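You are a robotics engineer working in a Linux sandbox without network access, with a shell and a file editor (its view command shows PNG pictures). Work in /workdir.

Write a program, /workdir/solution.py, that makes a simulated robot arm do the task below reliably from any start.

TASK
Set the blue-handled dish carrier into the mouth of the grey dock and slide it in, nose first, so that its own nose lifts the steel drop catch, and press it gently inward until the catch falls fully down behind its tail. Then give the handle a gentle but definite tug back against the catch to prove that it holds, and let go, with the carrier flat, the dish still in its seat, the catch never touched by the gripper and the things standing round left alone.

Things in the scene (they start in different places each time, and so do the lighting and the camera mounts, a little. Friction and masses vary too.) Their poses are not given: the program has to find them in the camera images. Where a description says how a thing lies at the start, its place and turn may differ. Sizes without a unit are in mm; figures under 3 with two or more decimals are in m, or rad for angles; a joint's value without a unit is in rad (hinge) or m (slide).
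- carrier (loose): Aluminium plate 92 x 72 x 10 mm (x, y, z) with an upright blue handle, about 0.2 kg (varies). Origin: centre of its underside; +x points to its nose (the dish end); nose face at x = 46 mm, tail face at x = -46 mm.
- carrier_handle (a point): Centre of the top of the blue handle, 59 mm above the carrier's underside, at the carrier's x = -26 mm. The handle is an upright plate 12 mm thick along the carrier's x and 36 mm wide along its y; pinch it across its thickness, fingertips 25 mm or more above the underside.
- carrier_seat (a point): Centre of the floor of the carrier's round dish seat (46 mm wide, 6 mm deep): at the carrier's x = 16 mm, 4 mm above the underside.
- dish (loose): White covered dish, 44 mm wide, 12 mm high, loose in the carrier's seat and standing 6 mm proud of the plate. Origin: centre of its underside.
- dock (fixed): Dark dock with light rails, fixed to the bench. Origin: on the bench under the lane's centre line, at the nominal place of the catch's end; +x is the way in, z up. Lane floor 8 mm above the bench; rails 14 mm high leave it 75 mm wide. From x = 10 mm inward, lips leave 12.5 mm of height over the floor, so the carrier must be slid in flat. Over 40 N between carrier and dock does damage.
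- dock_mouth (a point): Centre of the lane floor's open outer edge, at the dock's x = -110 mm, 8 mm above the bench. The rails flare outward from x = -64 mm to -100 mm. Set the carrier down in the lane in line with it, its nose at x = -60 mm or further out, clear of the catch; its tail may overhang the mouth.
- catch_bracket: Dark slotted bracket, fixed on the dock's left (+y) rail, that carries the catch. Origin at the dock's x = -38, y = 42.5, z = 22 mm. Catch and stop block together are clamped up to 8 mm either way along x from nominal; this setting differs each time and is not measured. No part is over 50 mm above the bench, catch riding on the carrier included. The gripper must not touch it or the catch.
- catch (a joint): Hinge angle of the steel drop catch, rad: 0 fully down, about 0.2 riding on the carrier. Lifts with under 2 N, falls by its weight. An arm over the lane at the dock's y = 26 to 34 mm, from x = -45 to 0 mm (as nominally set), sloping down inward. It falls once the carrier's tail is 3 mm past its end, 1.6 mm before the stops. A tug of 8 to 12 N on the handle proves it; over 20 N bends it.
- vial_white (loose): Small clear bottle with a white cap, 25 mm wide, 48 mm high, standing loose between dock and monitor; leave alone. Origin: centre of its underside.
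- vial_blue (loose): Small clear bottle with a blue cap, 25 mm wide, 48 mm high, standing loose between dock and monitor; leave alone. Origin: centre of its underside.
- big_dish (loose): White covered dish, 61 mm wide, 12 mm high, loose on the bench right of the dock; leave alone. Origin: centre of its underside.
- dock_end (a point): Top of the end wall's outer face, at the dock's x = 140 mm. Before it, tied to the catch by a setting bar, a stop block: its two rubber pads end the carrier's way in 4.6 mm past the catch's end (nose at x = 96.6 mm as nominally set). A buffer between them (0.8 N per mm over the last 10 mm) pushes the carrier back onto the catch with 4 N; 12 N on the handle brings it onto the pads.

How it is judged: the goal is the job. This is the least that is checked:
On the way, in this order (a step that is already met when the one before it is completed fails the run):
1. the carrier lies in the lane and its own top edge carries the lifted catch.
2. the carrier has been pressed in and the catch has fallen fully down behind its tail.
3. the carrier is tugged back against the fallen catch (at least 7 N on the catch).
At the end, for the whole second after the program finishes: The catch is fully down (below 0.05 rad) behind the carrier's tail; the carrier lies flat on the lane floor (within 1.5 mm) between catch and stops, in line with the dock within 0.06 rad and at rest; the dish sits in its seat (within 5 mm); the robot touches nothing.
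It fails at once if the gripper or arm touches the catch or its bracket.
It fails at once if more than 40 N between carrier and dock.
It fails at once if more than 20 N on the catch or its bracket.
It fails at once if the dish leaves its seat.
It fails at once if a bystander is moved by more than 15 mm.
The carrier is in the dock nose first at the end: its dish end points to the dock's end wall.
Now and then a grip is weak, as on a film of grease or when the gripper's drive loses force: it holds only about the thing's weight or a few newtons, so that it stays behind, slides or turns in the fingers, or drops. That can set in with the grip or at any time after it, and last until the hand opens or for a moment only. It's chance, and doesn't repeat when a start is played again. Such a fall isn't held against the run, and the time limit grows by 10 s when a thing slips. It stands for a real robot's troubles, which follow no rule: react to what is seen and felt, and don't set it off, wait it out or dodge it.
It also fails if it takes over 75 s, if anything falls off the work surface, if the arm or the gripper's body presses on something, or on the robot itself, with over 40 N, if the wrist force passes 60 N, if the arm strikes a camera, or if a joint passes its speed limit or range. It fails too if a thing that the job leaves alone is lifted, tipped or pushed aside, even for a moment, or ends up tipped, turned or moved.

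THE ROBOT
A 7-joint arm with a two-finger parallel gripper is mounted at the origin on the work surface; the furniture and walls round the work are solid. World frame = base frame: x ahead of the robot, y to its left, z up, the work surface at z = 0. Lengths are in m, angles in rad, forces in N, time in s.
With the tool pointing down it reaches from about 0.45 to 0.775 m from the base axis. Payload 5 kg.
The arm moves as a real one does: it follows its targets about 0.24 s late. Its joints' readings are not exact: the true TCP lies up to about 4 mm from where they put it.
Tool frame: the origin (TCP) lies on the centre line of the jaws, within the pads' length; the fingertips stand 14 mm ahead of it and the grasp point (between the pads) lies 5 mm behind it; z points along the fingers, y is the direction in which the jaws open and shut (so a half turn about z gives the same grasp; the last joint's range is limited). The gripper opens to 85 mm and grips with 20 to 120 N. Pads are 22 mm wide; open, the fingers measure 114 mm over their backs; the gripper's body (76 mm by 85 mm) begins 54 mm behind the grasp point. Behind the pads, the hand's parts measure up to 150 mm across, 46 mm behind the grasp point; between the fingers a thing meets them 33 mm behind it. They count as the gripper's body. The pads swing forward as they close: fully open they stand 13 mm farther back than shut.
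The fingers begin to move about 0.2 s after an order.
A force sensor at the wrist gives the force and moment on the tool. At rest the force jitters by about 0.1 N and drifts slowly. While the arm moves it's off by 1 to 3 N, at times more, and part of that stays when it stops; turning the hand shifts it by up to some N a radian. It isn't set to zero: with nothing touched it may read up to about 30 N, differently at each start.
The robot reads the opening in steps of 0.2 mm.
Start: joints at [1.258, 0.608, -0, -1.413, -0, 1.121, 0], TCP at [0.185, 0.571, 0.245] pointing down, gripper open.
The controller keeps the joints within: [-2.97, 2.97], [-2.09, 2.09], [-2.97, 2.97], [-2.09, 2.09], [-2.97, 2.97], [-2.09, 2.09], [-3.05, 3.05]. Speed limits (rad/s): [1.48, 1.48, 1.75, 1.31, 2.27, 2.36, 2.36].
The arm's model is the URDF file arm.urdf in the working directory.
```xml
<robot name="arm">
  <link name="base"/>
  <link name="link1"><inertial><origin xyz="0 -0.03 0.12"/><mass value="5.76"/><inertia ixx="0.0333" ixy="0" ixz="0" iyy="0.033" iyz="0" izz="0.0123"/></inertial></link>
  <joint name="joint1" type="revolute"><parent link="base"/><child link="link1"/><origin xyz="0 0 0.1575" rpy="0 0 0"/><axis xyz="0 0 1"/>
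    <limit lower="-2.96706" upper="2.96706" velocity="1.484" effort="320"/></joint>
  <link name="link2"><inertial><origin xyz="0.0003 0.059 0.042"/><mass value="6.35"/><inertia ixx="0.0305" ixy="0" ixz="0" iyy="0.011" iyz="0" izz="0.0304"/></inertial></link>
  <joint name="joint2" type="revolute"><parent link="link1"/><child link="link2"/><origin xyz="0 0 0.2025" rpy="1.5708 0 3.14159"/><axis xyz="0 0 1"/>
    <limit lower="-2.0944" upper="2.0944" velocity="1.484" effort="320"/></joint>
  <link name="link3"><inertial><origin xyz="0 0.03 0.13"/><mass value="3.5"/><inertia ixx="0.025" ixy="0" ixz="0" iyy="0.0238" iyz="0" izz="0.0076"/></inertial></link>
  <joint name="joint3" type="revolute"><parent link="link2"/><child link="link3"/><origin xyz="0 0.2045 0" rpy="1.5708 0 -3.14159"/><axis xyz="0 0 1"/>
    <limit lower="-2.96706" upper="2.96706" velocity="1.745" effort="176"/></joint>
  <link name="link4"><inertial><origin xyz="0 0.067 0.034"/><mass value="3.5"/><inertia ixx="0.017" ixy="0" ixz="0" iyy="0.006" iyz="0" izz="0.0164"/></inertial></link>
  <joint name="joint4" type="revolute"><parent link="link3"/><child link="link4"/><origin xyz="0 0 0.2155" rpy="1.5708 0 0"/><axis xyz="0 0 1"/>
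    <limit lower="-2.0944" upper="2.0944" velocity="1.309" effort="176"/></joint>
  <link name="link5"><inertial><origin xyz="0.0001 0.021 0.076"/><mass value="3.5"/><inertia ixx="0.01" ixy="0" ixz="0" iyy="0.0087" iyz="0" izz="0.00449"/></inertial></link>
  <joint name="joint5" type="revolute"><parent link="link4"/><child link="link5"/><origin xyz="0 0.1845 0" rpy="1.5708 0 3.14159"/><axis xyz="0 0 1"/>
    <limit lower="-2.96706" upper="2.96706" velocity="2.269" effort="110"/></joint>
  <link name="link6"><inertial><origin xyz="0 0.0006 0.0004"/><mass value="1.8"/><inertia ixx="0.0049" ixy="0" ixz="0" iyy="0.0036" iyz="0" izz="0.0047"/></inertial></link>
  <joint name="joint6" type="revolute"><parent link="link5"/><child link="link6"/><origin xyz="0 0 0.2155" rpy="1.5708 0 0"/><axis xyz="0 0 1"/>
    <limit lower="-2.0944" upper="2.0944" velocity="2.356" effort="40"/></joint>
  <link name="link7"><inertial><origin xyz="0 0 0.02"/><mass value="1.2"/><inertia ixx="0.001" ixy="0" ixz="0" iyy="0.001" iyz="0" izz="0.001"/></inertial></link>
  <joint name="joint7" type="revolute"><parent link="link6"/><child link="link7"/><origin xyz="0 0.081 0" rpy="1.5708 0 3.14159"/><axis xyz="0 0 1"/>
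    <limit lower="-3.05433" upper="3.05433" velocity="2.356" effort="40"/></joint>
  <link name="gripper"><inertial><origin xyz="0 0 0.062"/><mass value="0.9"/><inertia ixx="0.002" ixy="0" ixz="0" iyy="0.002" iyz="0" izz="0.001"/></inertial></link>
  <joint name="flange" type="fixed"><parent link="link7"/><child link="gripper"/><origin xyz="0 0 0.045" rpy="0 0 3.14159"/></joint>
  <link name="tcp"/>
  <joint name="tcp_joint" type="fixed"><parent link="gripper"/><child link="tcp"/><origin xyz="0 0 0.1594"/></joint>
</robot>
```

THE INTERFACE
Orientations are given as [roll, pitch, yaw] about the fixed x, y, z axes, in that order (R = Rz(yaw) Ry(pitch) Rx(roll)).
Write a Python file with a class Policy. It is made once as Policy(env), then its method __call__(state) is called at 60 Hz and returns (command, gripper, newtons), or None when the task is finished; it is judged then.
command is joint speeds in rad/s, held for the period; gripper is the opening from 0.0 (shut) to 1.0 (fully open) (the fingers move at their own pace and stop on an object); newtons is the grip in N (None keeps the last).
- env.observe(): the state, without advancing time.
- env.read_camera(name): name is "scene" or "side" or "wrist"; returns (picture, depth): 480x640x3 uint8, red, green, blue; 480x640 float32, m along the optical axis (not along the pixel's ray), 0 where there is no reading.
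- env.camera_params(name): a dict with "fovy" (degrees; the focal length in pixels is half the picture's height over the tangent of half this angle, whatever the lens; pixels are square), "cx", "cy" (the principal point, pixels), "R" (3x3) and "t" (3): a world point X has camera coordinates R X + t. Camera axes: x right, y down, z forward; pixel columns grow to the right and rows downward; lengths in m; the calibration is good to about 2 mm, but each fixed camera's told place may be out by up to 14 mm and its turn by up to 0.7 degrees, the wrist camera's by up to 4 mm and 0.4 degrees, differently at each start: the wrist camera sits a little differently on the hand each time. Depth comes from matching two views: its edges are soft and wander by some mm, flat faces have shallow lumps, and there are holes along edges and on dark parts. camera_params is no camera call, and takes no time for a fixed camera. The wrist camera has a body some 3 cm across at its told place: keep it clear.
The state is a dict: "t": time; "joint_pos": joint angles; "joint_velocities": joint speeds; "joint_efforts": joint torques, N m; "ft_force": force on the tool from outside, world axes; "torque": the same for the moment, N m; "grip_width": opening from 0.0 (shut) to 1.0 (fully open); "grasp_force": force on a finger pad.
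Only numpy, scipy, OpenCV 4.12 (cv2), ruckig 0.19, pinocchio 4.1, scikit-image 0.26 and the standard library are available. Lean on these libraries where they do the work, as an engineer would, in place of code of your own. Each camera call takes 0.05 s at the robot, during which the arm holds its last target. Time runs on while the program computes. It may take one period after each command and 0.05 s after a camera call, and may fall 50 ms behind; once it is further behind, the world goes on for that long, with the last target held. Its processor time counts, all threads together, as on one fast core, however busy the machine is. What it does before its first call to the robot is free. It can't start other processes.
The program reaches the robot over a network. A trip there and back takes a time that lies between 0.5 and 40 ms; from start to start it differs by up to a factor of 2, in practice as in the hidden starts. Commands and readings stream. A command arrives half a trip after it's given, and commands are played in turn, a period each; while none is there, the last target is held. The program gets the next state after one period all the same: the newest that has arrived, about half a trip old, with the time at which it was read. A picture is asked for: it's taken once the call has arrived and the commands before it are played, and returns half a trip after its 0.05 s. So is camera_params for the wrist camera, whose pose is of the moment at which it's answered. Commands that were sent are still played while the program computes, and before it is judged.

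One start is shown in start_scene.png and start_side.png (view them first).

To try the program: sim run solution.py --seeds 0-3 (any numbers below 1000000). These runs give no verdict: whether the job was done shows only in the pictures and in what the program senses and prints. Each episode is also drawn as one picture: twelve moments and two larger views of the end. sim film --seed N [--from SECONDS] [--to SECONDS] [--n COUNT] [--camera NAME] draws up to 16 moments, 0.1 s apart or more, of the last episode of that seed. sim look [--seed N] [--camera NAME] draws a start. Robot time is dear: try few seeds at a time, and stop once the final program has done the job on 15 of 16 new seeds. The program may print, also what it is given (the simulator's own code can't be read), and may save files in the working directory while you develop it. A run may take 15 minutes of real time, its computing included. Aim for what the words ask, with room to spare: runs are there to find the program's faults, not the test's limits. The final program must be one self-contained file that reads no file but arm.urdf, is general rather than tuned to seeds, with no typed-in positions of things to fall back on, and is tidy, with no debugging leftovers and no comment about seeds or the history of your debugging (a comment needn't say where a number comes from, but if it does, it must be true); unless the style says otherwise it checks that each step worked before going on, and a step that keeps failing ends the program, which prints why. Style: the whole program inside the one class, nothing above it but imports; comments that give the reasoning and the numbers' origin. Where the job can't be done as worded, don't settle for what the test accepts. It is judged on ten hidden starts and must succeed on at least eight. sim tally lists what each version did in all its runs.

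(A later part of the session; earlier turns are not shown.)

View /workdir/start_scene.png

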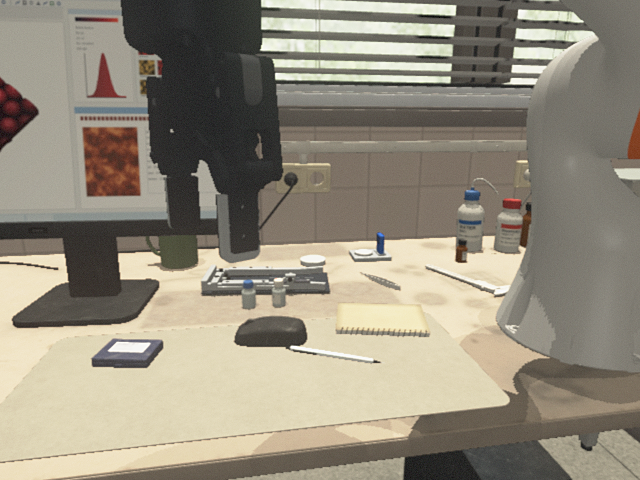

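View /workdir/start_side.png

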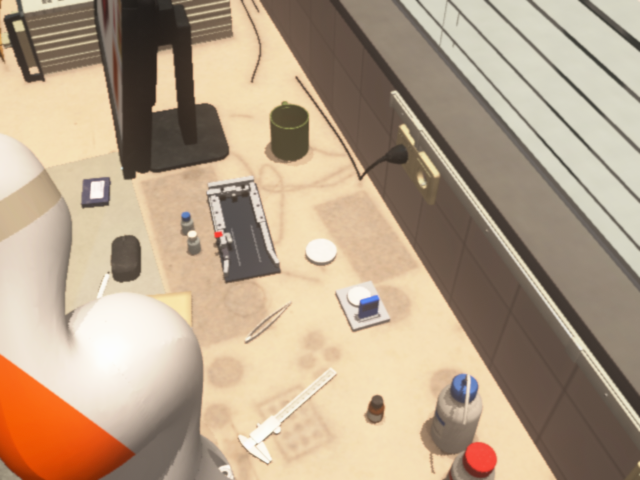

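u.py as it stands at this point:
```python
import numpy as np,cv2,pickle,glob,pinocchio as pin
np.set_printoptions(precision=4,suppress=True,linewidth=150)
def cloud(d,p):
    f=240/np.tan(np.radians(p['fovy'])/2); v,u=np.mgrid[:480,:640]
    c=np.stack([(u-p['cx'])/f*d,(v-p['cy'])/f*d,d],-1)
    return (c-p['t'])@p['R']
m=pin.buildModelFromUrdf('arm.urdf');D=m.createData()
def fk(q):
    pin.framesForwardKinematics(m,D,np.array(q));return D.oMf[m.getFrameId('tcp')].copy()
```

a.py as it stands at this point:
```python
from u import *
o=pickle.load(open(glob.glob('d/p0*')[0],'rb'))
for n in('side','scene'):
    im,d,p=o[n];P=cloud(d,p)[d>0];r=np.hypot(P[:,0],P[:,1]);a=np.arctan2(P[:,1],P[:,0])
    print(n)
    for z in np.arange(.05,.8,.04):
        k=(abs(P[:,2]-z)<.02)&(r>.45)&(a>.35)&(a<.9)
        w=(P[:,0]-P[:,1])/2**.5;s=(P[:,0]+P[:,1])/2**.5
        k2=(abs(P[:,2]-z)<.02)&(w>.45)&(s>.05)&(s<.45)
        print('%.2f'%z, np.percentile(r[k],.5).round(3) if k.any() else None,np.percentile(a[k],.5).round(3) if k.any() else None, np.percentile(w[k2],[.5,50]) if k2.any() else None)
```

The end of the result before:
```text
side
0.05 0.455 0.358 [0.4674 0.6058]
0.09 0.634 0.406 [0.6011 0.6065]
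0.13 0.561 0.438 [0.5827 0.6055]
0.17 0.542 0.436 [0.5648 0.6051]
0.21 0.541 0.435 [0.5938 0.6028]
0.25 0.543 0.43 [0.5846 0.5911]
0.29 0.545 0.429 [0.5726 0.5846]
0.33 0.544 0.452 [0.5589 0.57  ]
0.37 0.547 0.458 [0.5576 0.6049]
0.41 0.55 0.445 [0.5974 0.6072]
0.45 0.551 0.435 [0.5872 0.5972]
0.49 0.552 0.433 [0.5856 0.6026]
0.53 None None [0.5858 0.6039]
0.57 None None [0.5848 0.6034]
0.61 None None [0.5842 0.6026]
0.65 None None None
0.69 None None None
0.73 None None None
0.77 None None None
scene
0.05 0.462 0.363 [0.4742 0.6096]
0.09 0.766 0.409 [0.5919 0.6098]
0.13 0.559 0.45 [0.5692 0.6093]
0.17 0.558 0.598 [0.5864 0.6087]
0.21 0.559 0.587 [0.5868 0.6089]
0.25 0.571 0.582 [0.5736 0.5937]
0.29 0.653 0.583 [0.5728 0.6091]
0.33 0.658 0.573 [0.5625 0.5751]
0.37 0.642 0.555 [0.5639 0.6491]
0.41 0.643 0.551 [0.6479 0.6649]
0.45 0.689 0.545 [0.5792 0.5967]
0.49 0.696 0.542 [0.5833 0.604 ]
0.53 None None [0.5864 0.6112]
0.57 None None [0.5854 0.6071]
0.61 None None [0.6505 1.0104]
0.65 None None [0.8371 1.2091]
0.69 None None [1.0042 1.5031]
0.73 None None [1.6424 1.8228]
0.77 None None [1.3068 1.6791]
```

```bash
cd /workdir; time (for s in $(seq 7 30); do sim look --seed $s --camera side >/dev/null; done); cat > a.py <<'E'
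from u import *
o=pickle.load(open(glob.glob('d/p0*')[0],'rb'));im,d,p=o['side']
f=240/np.tan(np.radians(p['fovy'])/2);K=np.array([[f,0,p['cx']],[0,f,p['cy']],[0,0,1]])
S=500
G=np.array([[0,-1/S,.8],[-1/S,0,.35],[0,0,1]])
H=K@np.c_[p['R'][:,:2],p['t']]@G
sift=cv2.SIFT_create(contrastThreshold=.015);P=cloud(d,p)
k0,d0=sift.detectAndCompute(im[...,1].copy(),((P[...,2]<.03)&(d>0)).astype(np.uint8))
out=[]
for fn in ['start_side.png']+[f'pics/look_{i}.png' for i in list(range(1,7))+list(range(8,31))]:
    b=cv2.imread(fn);k,dd=sift.detectAndCompute(b[...,1].copy(),None)
    mm=[a for a,c in cv2.BFMatcher().knnMatch(d0,dd,2) if a.distance<.8*c.distance]
    A,_=cv2.findHomography(np.float32([k0[a.queryIdx].pt for a in mm]),np.float32([k[a.trainIdx].pt for a in mm]),cv2.RANSAC,2)
    t=cv2.warpPerspective(b,A@H,(380,300),flags=cv2.WARP_INVERSE_MAP|1)
    px=lambda x,y:(int((.35-y)*S),int((.8-x)*S))
    cv2.line(t,px(.51,.25),px(.45,.31),(0,0,255),2);cv2.line(t,px(.45,.31),px(.55,.41),(0,0,255),2)
    out.append(t)
cv2.imwrite('m.png',np.vstack([np.hstack(out[i:i+5]) for i in range(0,30,5)]))
E
python3 a.py
```

View /workdir/m.png

```text

real	1m7.394s
user	0m0.798s
sys	0m0.263s
```

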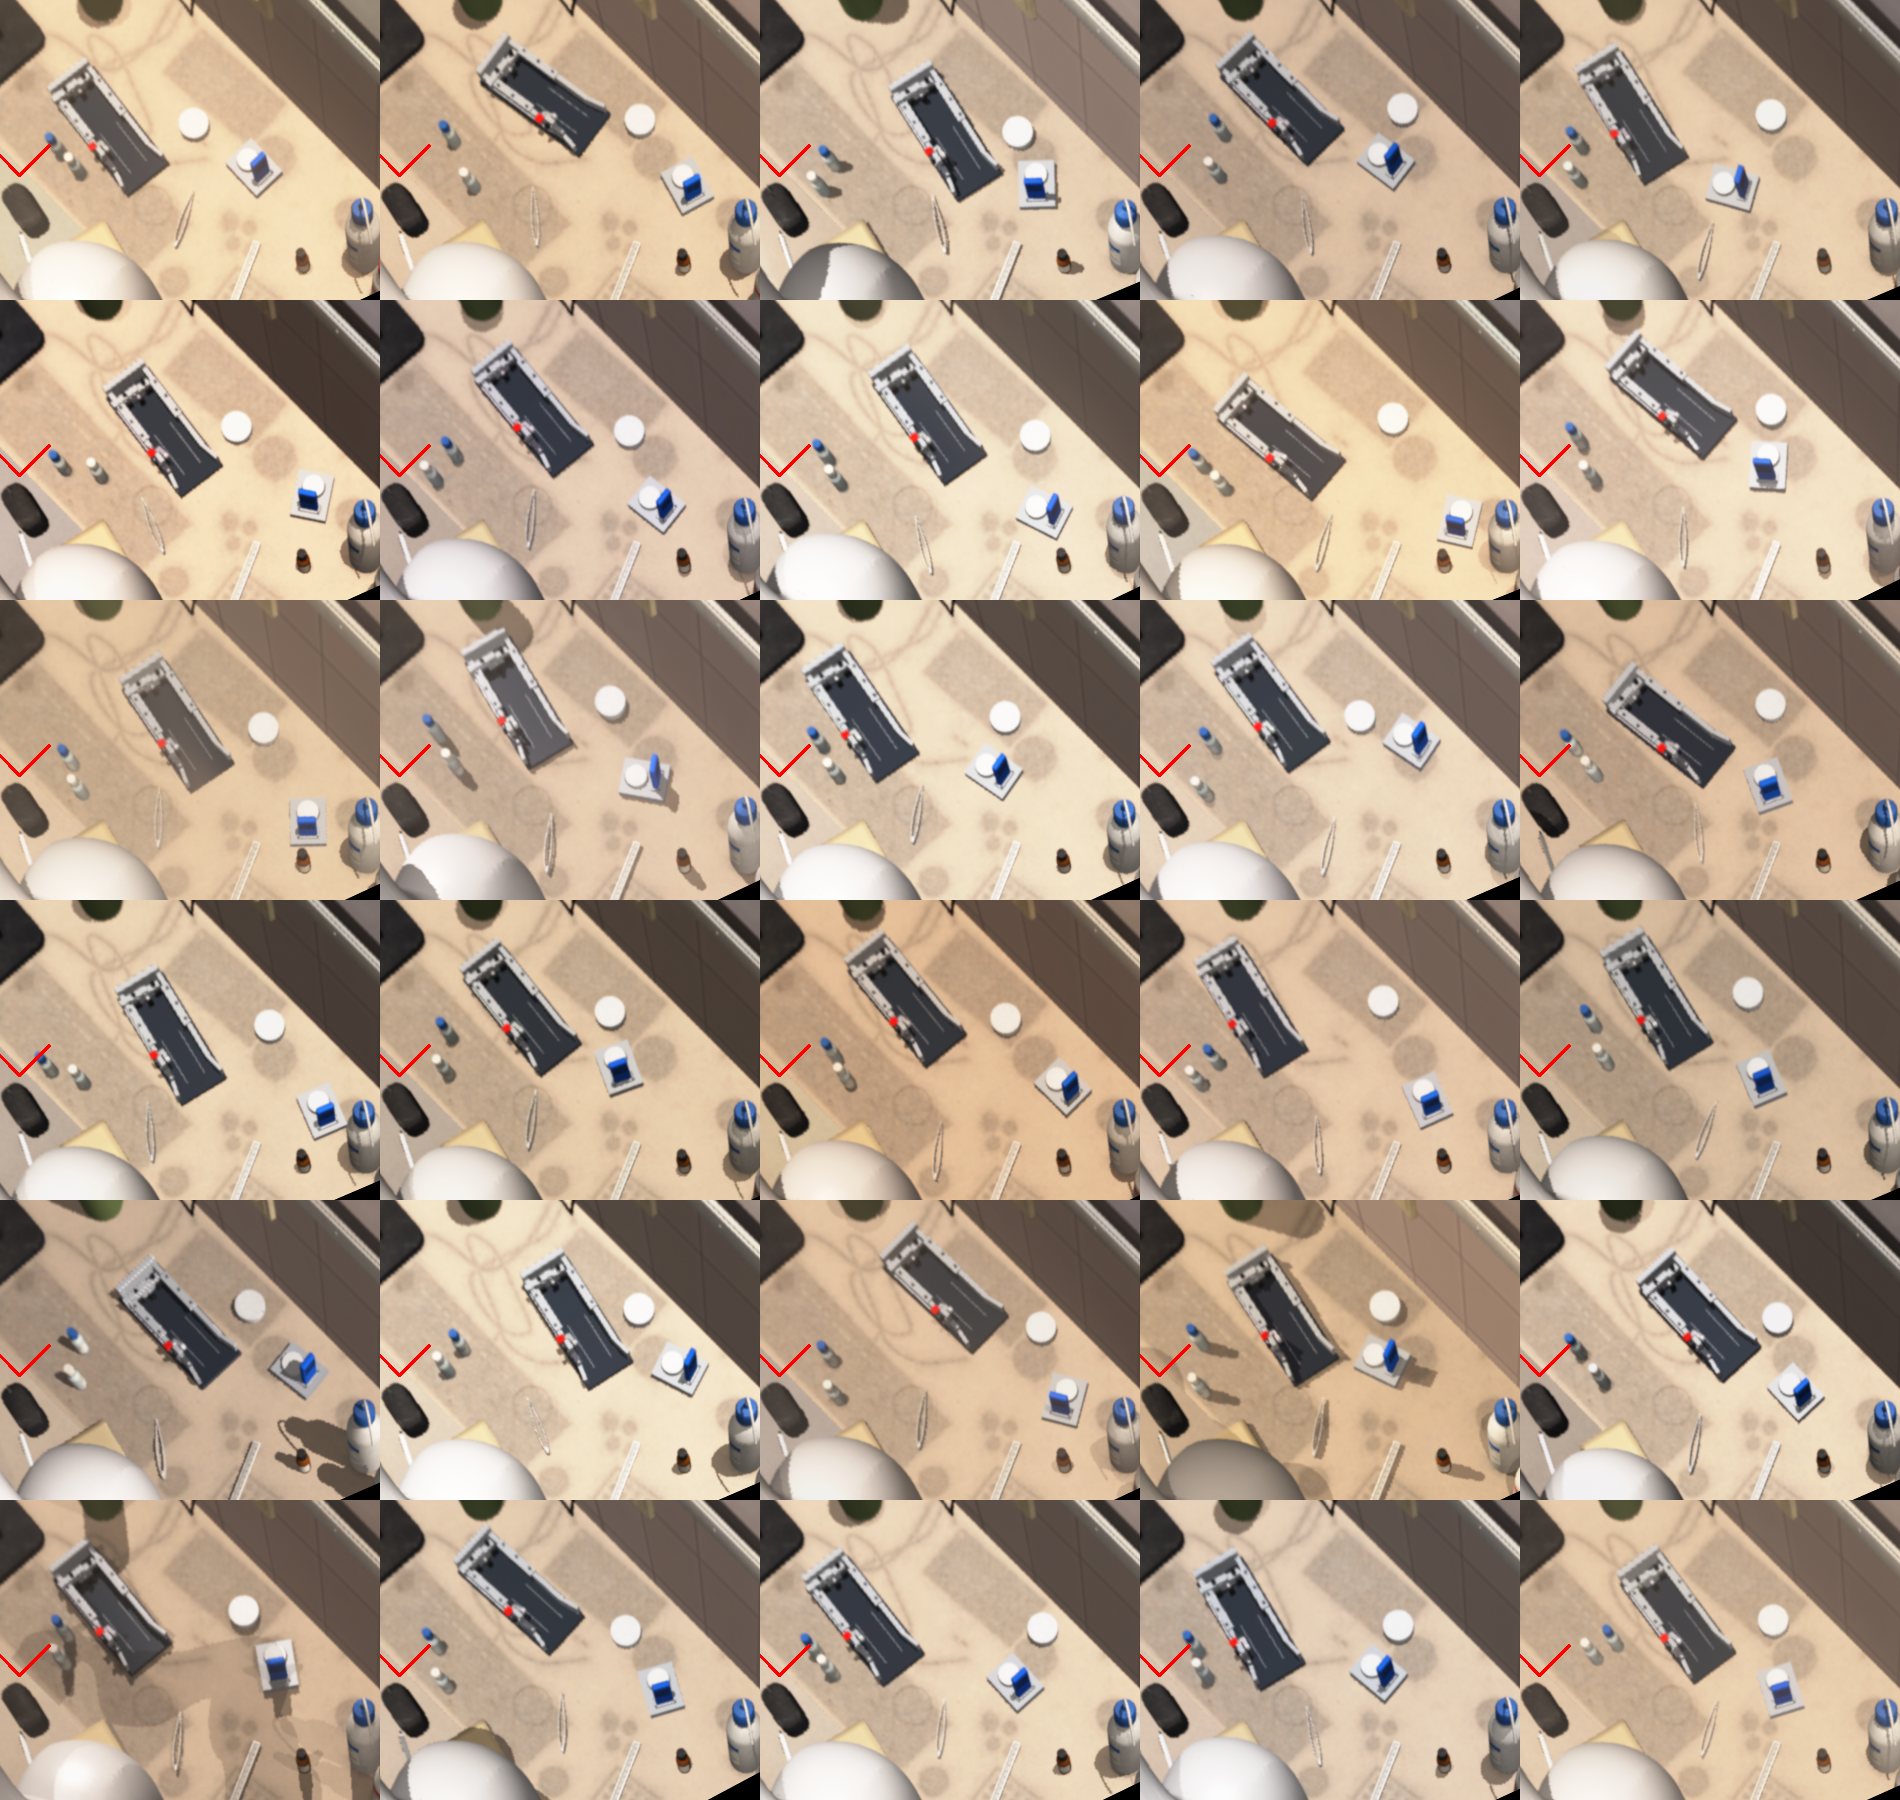

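```bash
cd /workdir; cat > p1.py <<'E'
import numpy as np, pickle, pinocchio as pin
class Policy:
    def __init__(s,env):
        s.env=env; s.m=pin.buildModelFromUrdf('arm.urdf'); s.d=s.m.createData(); s.f=s.m.getFrameId('tcp'); s.g=s.run(); s.o=[]; s.log=[]
    def __call__(s,st):
        s.st=st
        r=next(s.g,None); s.log.append((st,s.q.copy())); return r
    def fk(s,q):
        pin.framesForwardKinematics(s.m,s.d,q); return s.d.oMf[s.f].copy()
    def ik(s,T,q):
        q=q.copy();i=[0,1,3,4,5,6]
        for _ in range(60):
            e=pin.log6(s.fk(q).actInv(T)).vector
            if abs(e).max()<1e-7:break
            J=pin.computeFrameJacobian(s.m,s.d,q,s.f)[:,i];dq=np.linalg.solve(J,e);q[i]+=dq*min(1,.3/abs(dq).max())
        return q
    def pose(s,x,y,z,h): return pin.SE3(pin.rpy.rpyToMatrix(np.pi,0,np.radians(h-90)),np.array([x,y,z]))
    def j(s,q1,T):
        q0=s.q.copy();n=int(T*60);print(q1.round(2))
        for k in range(1,n+40):
            u=min(1,k/n);q=q0+(q1-q0)*(u**3*(10-15*u+6*u*u));v=(q-s.q)*60;s.q=q;yield v,s.w,40
    def snap(s,n='wrist'): s.o.append((*s.env.read_camera(n),s.env.camera_params(n),s.st['joint_pos']))
    def run(s):
        s.q=np.array(s.st['joint_pos']);s.w=1.
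        s.snap('side')
        a=s.q[0]
        yield from s.j(s.ik(s.pose(.39*np.cos(a),.39*np.sin(a),.26,np.degrees(a)+90),s.q),1.5)
        q=s.q.copy();q[0]=0
        yield from s.j(q,2.2)
        for P in [(.56,0,.2,52),(.56,0,.13,52),(.53,-.03,.10,52),(.43,-.2,.15,30),(.41,-.23,.11,30)]:
            yield from s.j(s.ik(s.pose(*P),s.q),1.6)
            s.snap()
        s.w=.14
        yield from s.j(s.q.copy(),.7)
        s.snap();s.snap('side');s.snap('scene')
        pickle.dump((s.o,s.log),open('/workdir/d/p1.pkl','wb'))
E
sim run p1.py --seeds 1; cat > a.py <<'E'
from u import *
o,log=pickle.load(open('d/p1.pkl','rb'))
A=[];B=[]
for im,d,p,q in o[1:7]:
    T=fk(q);print(T.rotation.T@(-p['R'].T@p['t']-T.translation),pin.log3(T.rotation.T@p['R'].T))
    P=cloud(d,p);print(np.median(P[d>0][:,2]))
    A.append(im[...,::-1]);B.append(cv2.applyColorMap(np.clip((P[...,2]+.01)*3300*(d>0),0,255).astype(np.uint8),cv2.COLORMAP_TURBO))
cv2.imwrite('m.png',np.vstack([np.hstack(A[:3]),np.hstack(B[:3]),np.hstack(A[3:]),np.hstack(B[3:])]))
cv2.imwrite('h.png',cv2.resize(A[1],None,fx=2.5,fy=2.5,interpolation=cv2.INTER_CUBIC))
print(log[-1][0]['joint_pos']-log[-1][1])
E
python3 a.py
```

View /workdir/m.png

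View /workdir/h.png

```text
seed 1: ran (19.37 s)
  peaks (forces smoothed over 0.04 s; joint_speed as a share of its limit): {'wrist_N': 1.17, 'joint_speed': 0.7}
  printed:
    [ 1.26  0.15  0.   -2.03 -0.    0.96  0.  ]
    [ 0.    0.15  0.   -2.03 -0.    0.96  0.  ]
    [-0.    0.58  0.   -1.59 -0.    0.97  0.66]
    [-0.    0.68  0.   -1.63 -0.    0.83  0.66]
    [-0.06  0.69  0.   -1.73 -0.    0.72  0.61]
    [-0.44  0.5   0.   -1.89 -0.    0.75  0.61]
    [-0.51  0.57  0.   -1.92 -0.    0.65  0.54]
    [-0.51  0.57  0.   -1.92 -0.    0.65  0.54]
seed 1 drawn, picture: /workdir/pics/film_2_1.png
1 run
[ 0.0809 -0.0244 -0.1276] [-0.2518 -0.2514  1.5556]
-0.0009427719823942852
[ 0.0809 -0.0244 -0.1276] [-0.2518 -0.2514  1.5555]
-0.000633226849206829
[ 0.0808 -0.0244 -0.1276] [-0.2519 -0.2514  1.5555]
-0.0005828007740898834
[ 0.0809 -0.0244 -0.1276] [-0.2519 -0.2514  1.5556]
-0.0011994886225891105
[ 0.0809 -0.0244 -0.1276] [-0.2518 -0.2514  1.5556]
-0.0014430573108204022
[ 0.0809 -0.0244 -0.1276] [-0.2518 -0.2514  1.5556]
-0.001427875437073851
[ 0. -0. -0.  0. -0. -0.  0.]
```

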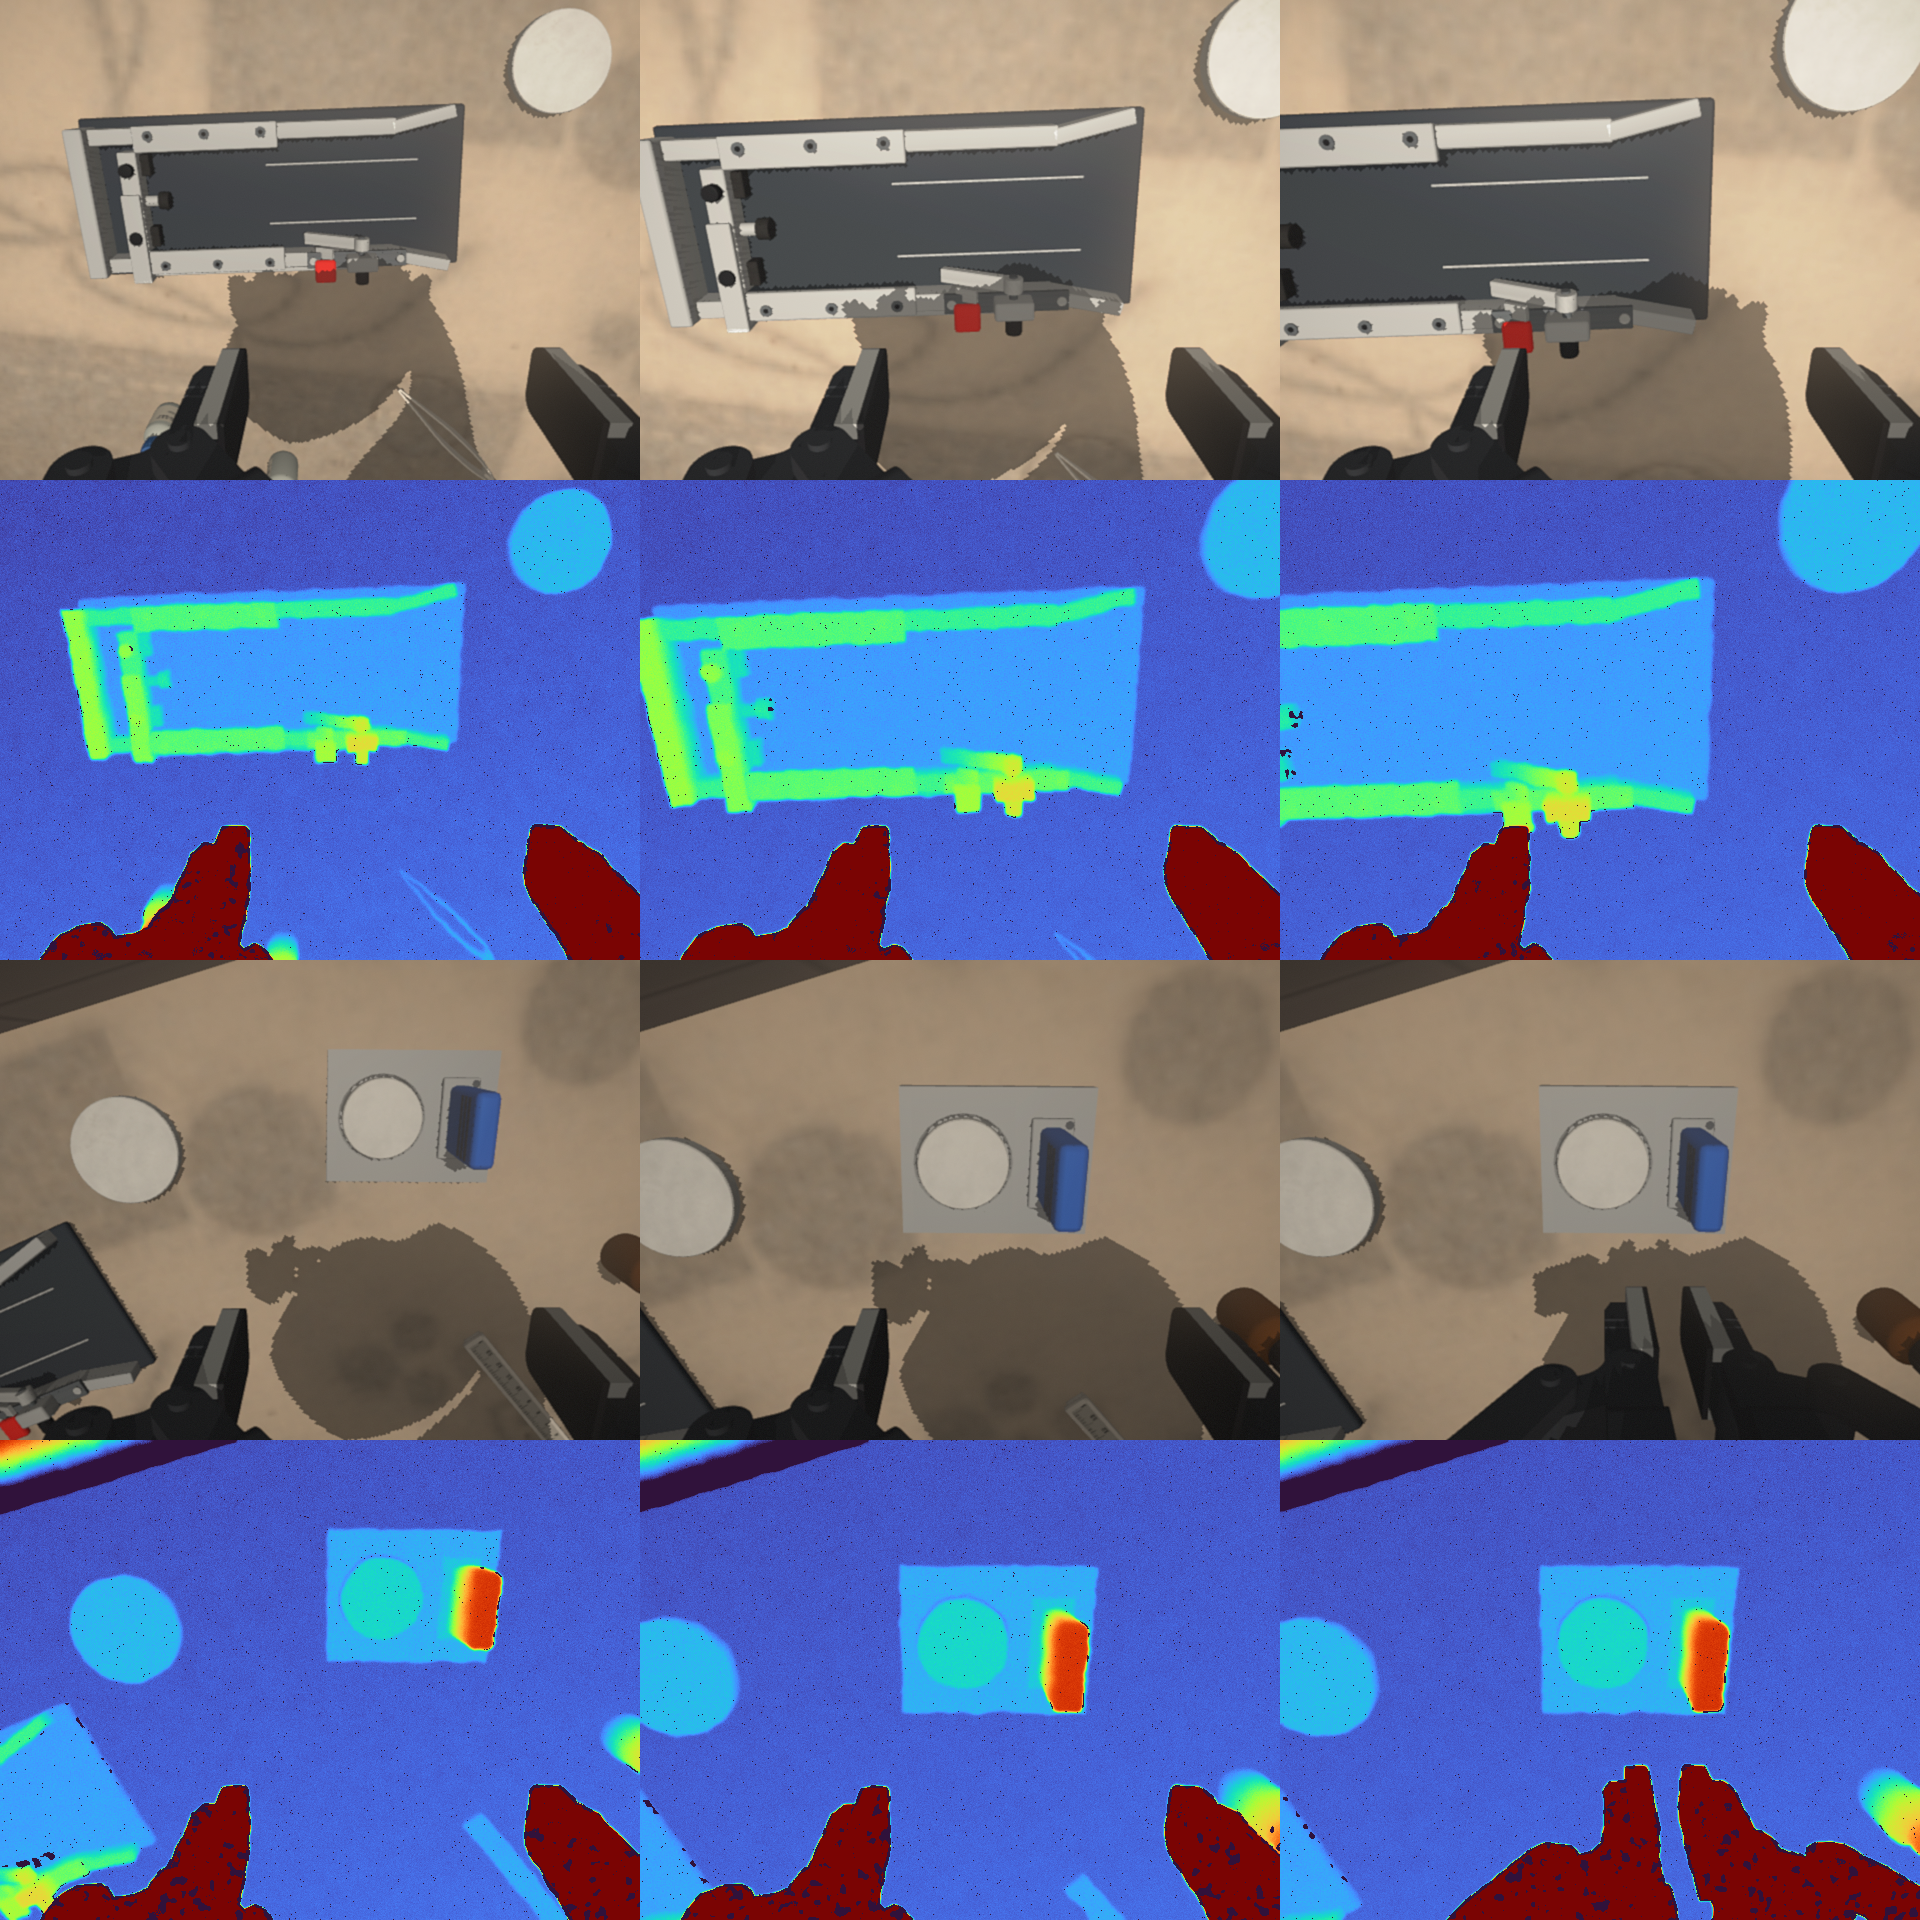

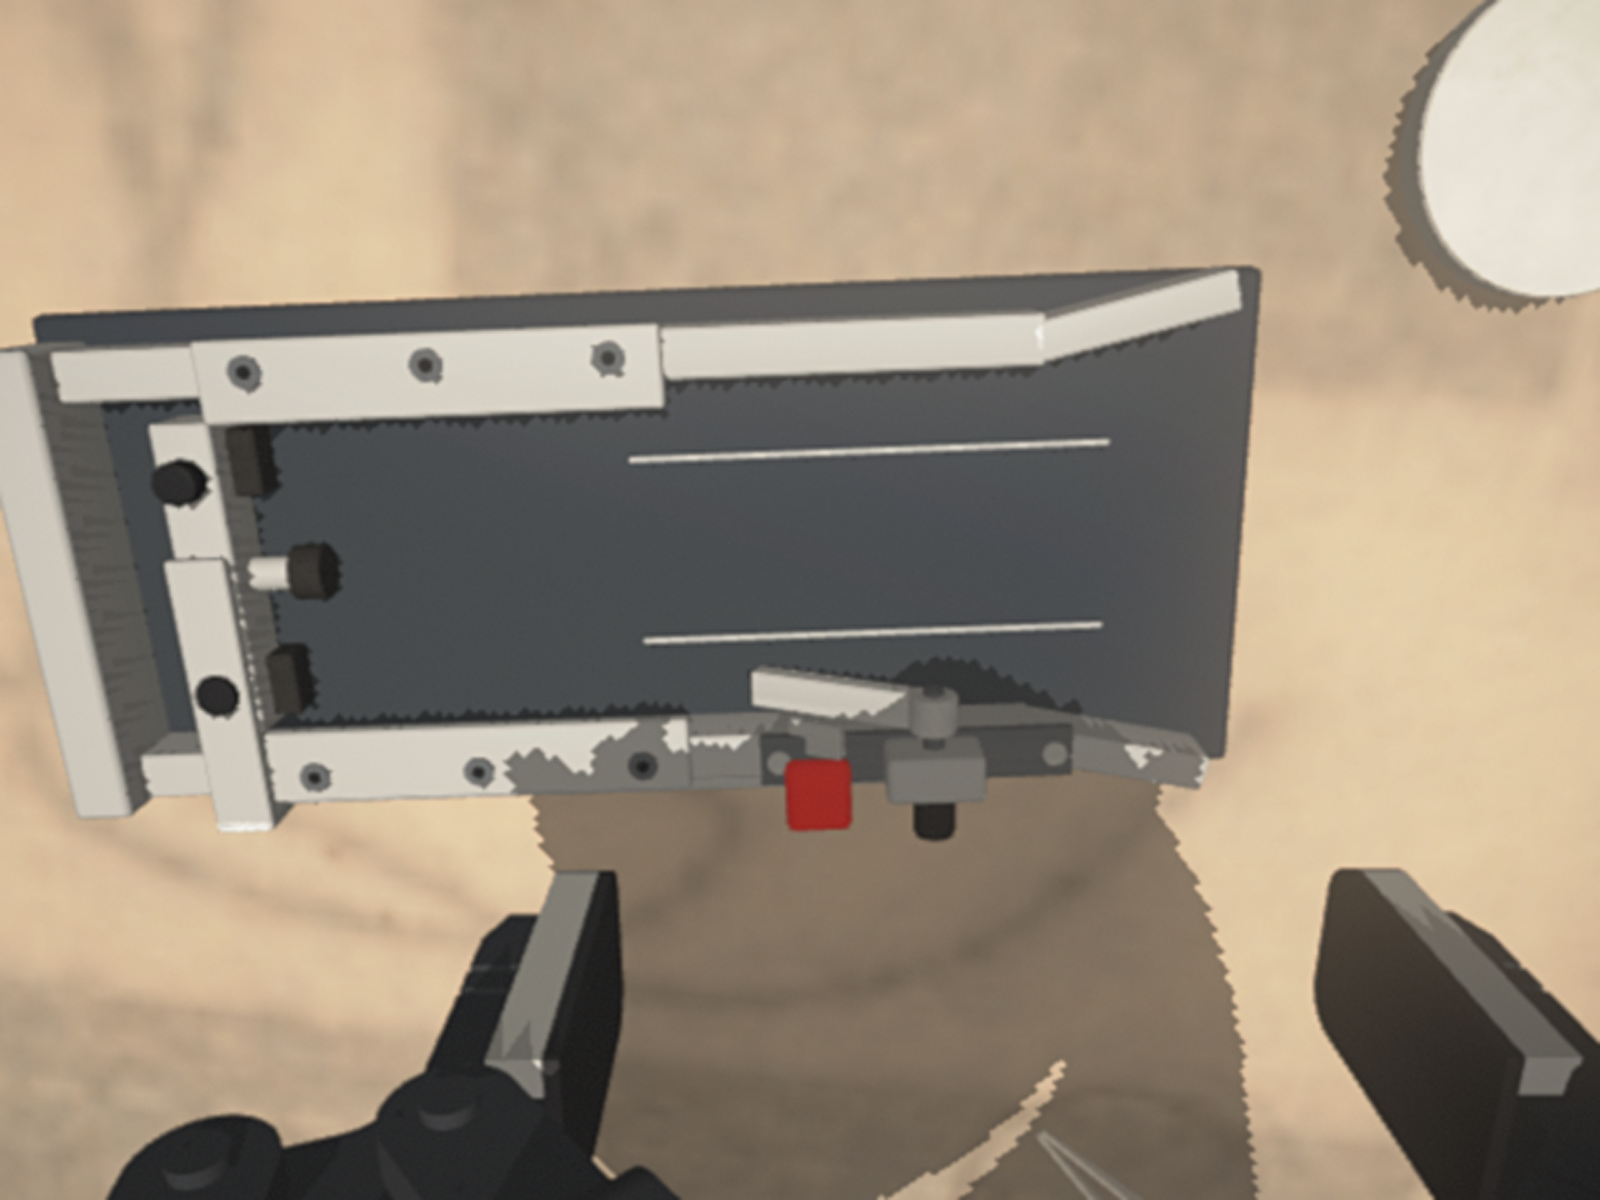

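```bash
cd /workdir; cat > a.py <<'E'
from u import *
o,log=pickle.load(open('d/p1.pkl','rb'))
out=[]
for i in (1,2,3):
    im,d,p,q=o[i];P=cloud(d,p);ok=d>0
    k=ok&(abs(P[...,2])<.004);Q=P[k];c=np.linalg.lstsq(np.c_[Q[:,:2],np.ones(len(Q))],Q[:,2],rcond=None)[0];print('plane',c,np.std(Q[:,2]-Q[:,:2]@c[:2]))
    T=fk(q);F=(P[ok]-T.translation)@T.rotation;F=F[(F[:,2]>-.03)&(F[:,2]<-.005)&(abs(F[:,0])<.006)]
    print('fingers',np.percentile(F[F[:,1]>0,1],[10,50,90]),np.percentile(F[F[:,1]<0,1],[10,50,90]),(F[:,1]>0).sum(),(F[:,1]<0).sum())
    P[...,2]-=P[...,:2]@c[:2]+c[2]
    g=im[...,2].astype(int)-cv2.medianBlur(im[...,2].copy(),15)
    k=(g>35)&(cv2.erode((abs(cv2.medianBlur(P[...,2].astype('f'),3)-.008)<.002).astype('u1'),np.ones((15,15)))>0)&ok
    L=P[k][:,:2];a=np.radians(52)
    for _ in range(3):
        R=np.array([[np.cos(a),-np.sin(a)],[np.sin(a),np.cos(a)]]);l=L@R;s=np.sign(l[:,1]-l[:,1].mean());cc=np.linalg.lstsq(np.c_[l[:,0],s,s*0+1],l[:,1],rcond=None)[0];a+=cc[0]
    print(np.degrees(a),cc,l[:,0].min(),l[:,0].max())
    W=np.dstack([P[...,:2]@R-[0,cc[2]],P[...,2]])[ok]
    x0=np.percentile(W[(abs(W[:,1])<.02)&(W[:,2]>.003)&(W[:,2]<.005),0],50)+.11;W[:,0]-=x0;W*=1000;print('origin',R@[x0,cc[2]])
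    for xr,zr in(((-60,5),(20.5,27)),((15,90),(23,28))):
        for sg in(-1,1):
            k=(W[:,0]>xr[0])&(W[:,0]<xr[1])&(W[:,2]>zr[0])&(W[:,2]<zr[1])&(W[:,1]*sg>0)&(abs(W[:,1])<70);print(xr,np.percentile(W[k,1],[1,99]),np.median(W[k,2]))
    if i==2:
      for col in (cv2.applyColorMap(np.clip(W[:,2]*5,0,255).astype('u1'),cv2.COLORMAP_TURBO)[:,0],im[ok][:,::-1]):
        t=np.zeros((900,1740,3),'u1');j=np.argsort(W[:,2]);u=((W[j,0]+130)*6).astype(int);v=((75-W[j,1])*6).astype(int);k=(u>1)&(u<1737)&(v>1)&(v<897)&(W[j,2]<60)
        for du in range(-2,2):
          for dv in range(-2,2):t[v[k]+dv,u[k]+du]=col[j][k]
        for x in range(-120,160,20):cv2.line(t,((x+130)*6,0),((x+130)*6,900),(255,255,255));cv2.putText(t,str(x),((x+130)*6,15),0,.5,(255,255,255))
        for y in range(-60,70,20):cv2.line(t,(0,(75-y)*6),(1740,(75-y)*6),(255,255,255));cv2.putText(t,str(y),(0,(75-y)*6),0,.5,(255,255,255))
        out.append(t)
      for x in range(-55,6,4):
        k=(abs(W[:,0]-x)<1)&(abs(W[:,1]-30)<2);print(x,np.median(W[k,2]).round(1) if k.any() else None,end='; ')
cv2.imwrite('m.png',np.vstack(out))
for i in(0,5):
    im,d,p,q=o[i];h=cv2.cvtColor(im,cv2.COLOR_RGB2HSV);k=cv2.inRange(h,(100,110,25),(125,255,255));n,l,st,c=cv2.connectedComponentsWithStats(k);P=cloud(d,p)
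    for j in range(1,n):
        if st[j,4]>15:print(i,st[j],np.median(h[l==j],0),np.percentile(P[(l==j)&(d>0)],[5,50,95],axis=0).ravel())
E
python3 a.py
```

View /workdir/m.png

```text
plane [-0.0079  0.0025  0.0026] 0.0009068758125079093
fingers [0.0392 0.0397 0.0513] [-0.0586 -0.0552 -0.0459] 2477 1464
54.29765349807761 [-0.      0.02   -0.4702] 0.2849745624896581 0.38482520600060555
origin [0.5948 0.0219]
(-60, 5) [-47.1696 -38.4024] 21.790093902929378
(-60, 5) [26.195  58.0787] 24.357967632461868
(15, 90) [-47.7557 -33.9531] 24.35067900226462
(15, 90) [32.6069 47.228 ] 24.337774183580144
plane [-0.0077  0.0024  0.0025] 0.0009100360605059191
fingers [0.0392 0.0396 0.0513] [-0.0586 -0.0553 -0.0458] 2432 1591
54.24137531616166 [-0.      0.02   -0.4703] 0.2852026362488625 0.3858038621856223
origin [0.595  0.0214]
(-60, 5) [-47.3531 -38.5045] 21.766861197158782
(-60, 5) [25.642  59.7217] 24.401255122465287
(15, 90) [-47.8818 -33.7451] 24.313321596977815
(15, 90) [32.6089 47.3832] 24.38625734865621
-55 7.6; -51 7.8; -47 8.4; -43 13.6; -39 25.7; -35 29.6; -31 28.3; -27 25.7; -23 23.4; -19 22.2; -15 19.8; -11 17.9; -7 16.5; -3 12.1; 1 7.6; 5 7.9; plane [-0.0076  0.0029  0.0024] 0.0008819310664690229
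fingers [0.0391 0.0395 0.0512] [-0.0586 -0.0552 -0.0459] 2464 1540
54.22927961371748 [-0.      0.02   -0.4699] 0.28564280676012627 0.3859095659080419
origin [0.5949 0.0219]
(-60, 5) [-47.2316 -38.3486] 21.81603880454182
(-60, 5) [25.8361 57.6338] 24.3940449731366
(15, 90) [-48.0067 -33.513 ] 24.31312790456623
(15, 90) [32.4556 47.2492] 24.312213639892086
0 [196 204   8   8  50] [108. 160. 165.] [0.5162 0.1989 0.0251 0.5222 0.2049 0.0311 0.5355 0.2159 0.036 ]
0 [408 322  23  20 365] [110. 209. 114.] [ 0.3975 -0.2889  0.0089  0.4041 -0.2759  0.0289  0.4263 -0.2624  0.0469]
0 [459 362  15  28 324] [109.  150.  117.5] [ 0.274  -0.3812  0.1286  0.282  -0.3714  0.1451  0.3018 -0.362   0.1577]
0 [479 366   6  22  88] [108. 149. 180.] [ 0.2771 -0.3956  0.0861  0.2928 -0.3915  0.1386  0.3368 -0.3869  0.1501]
5 [ 414  184   34   88 2435] [110. 154. 149.] [ 0.3986 -0.2787  0.0535  0.4085 -0.2654  0.0567  0.4175 -0.2513  0.0579]
```

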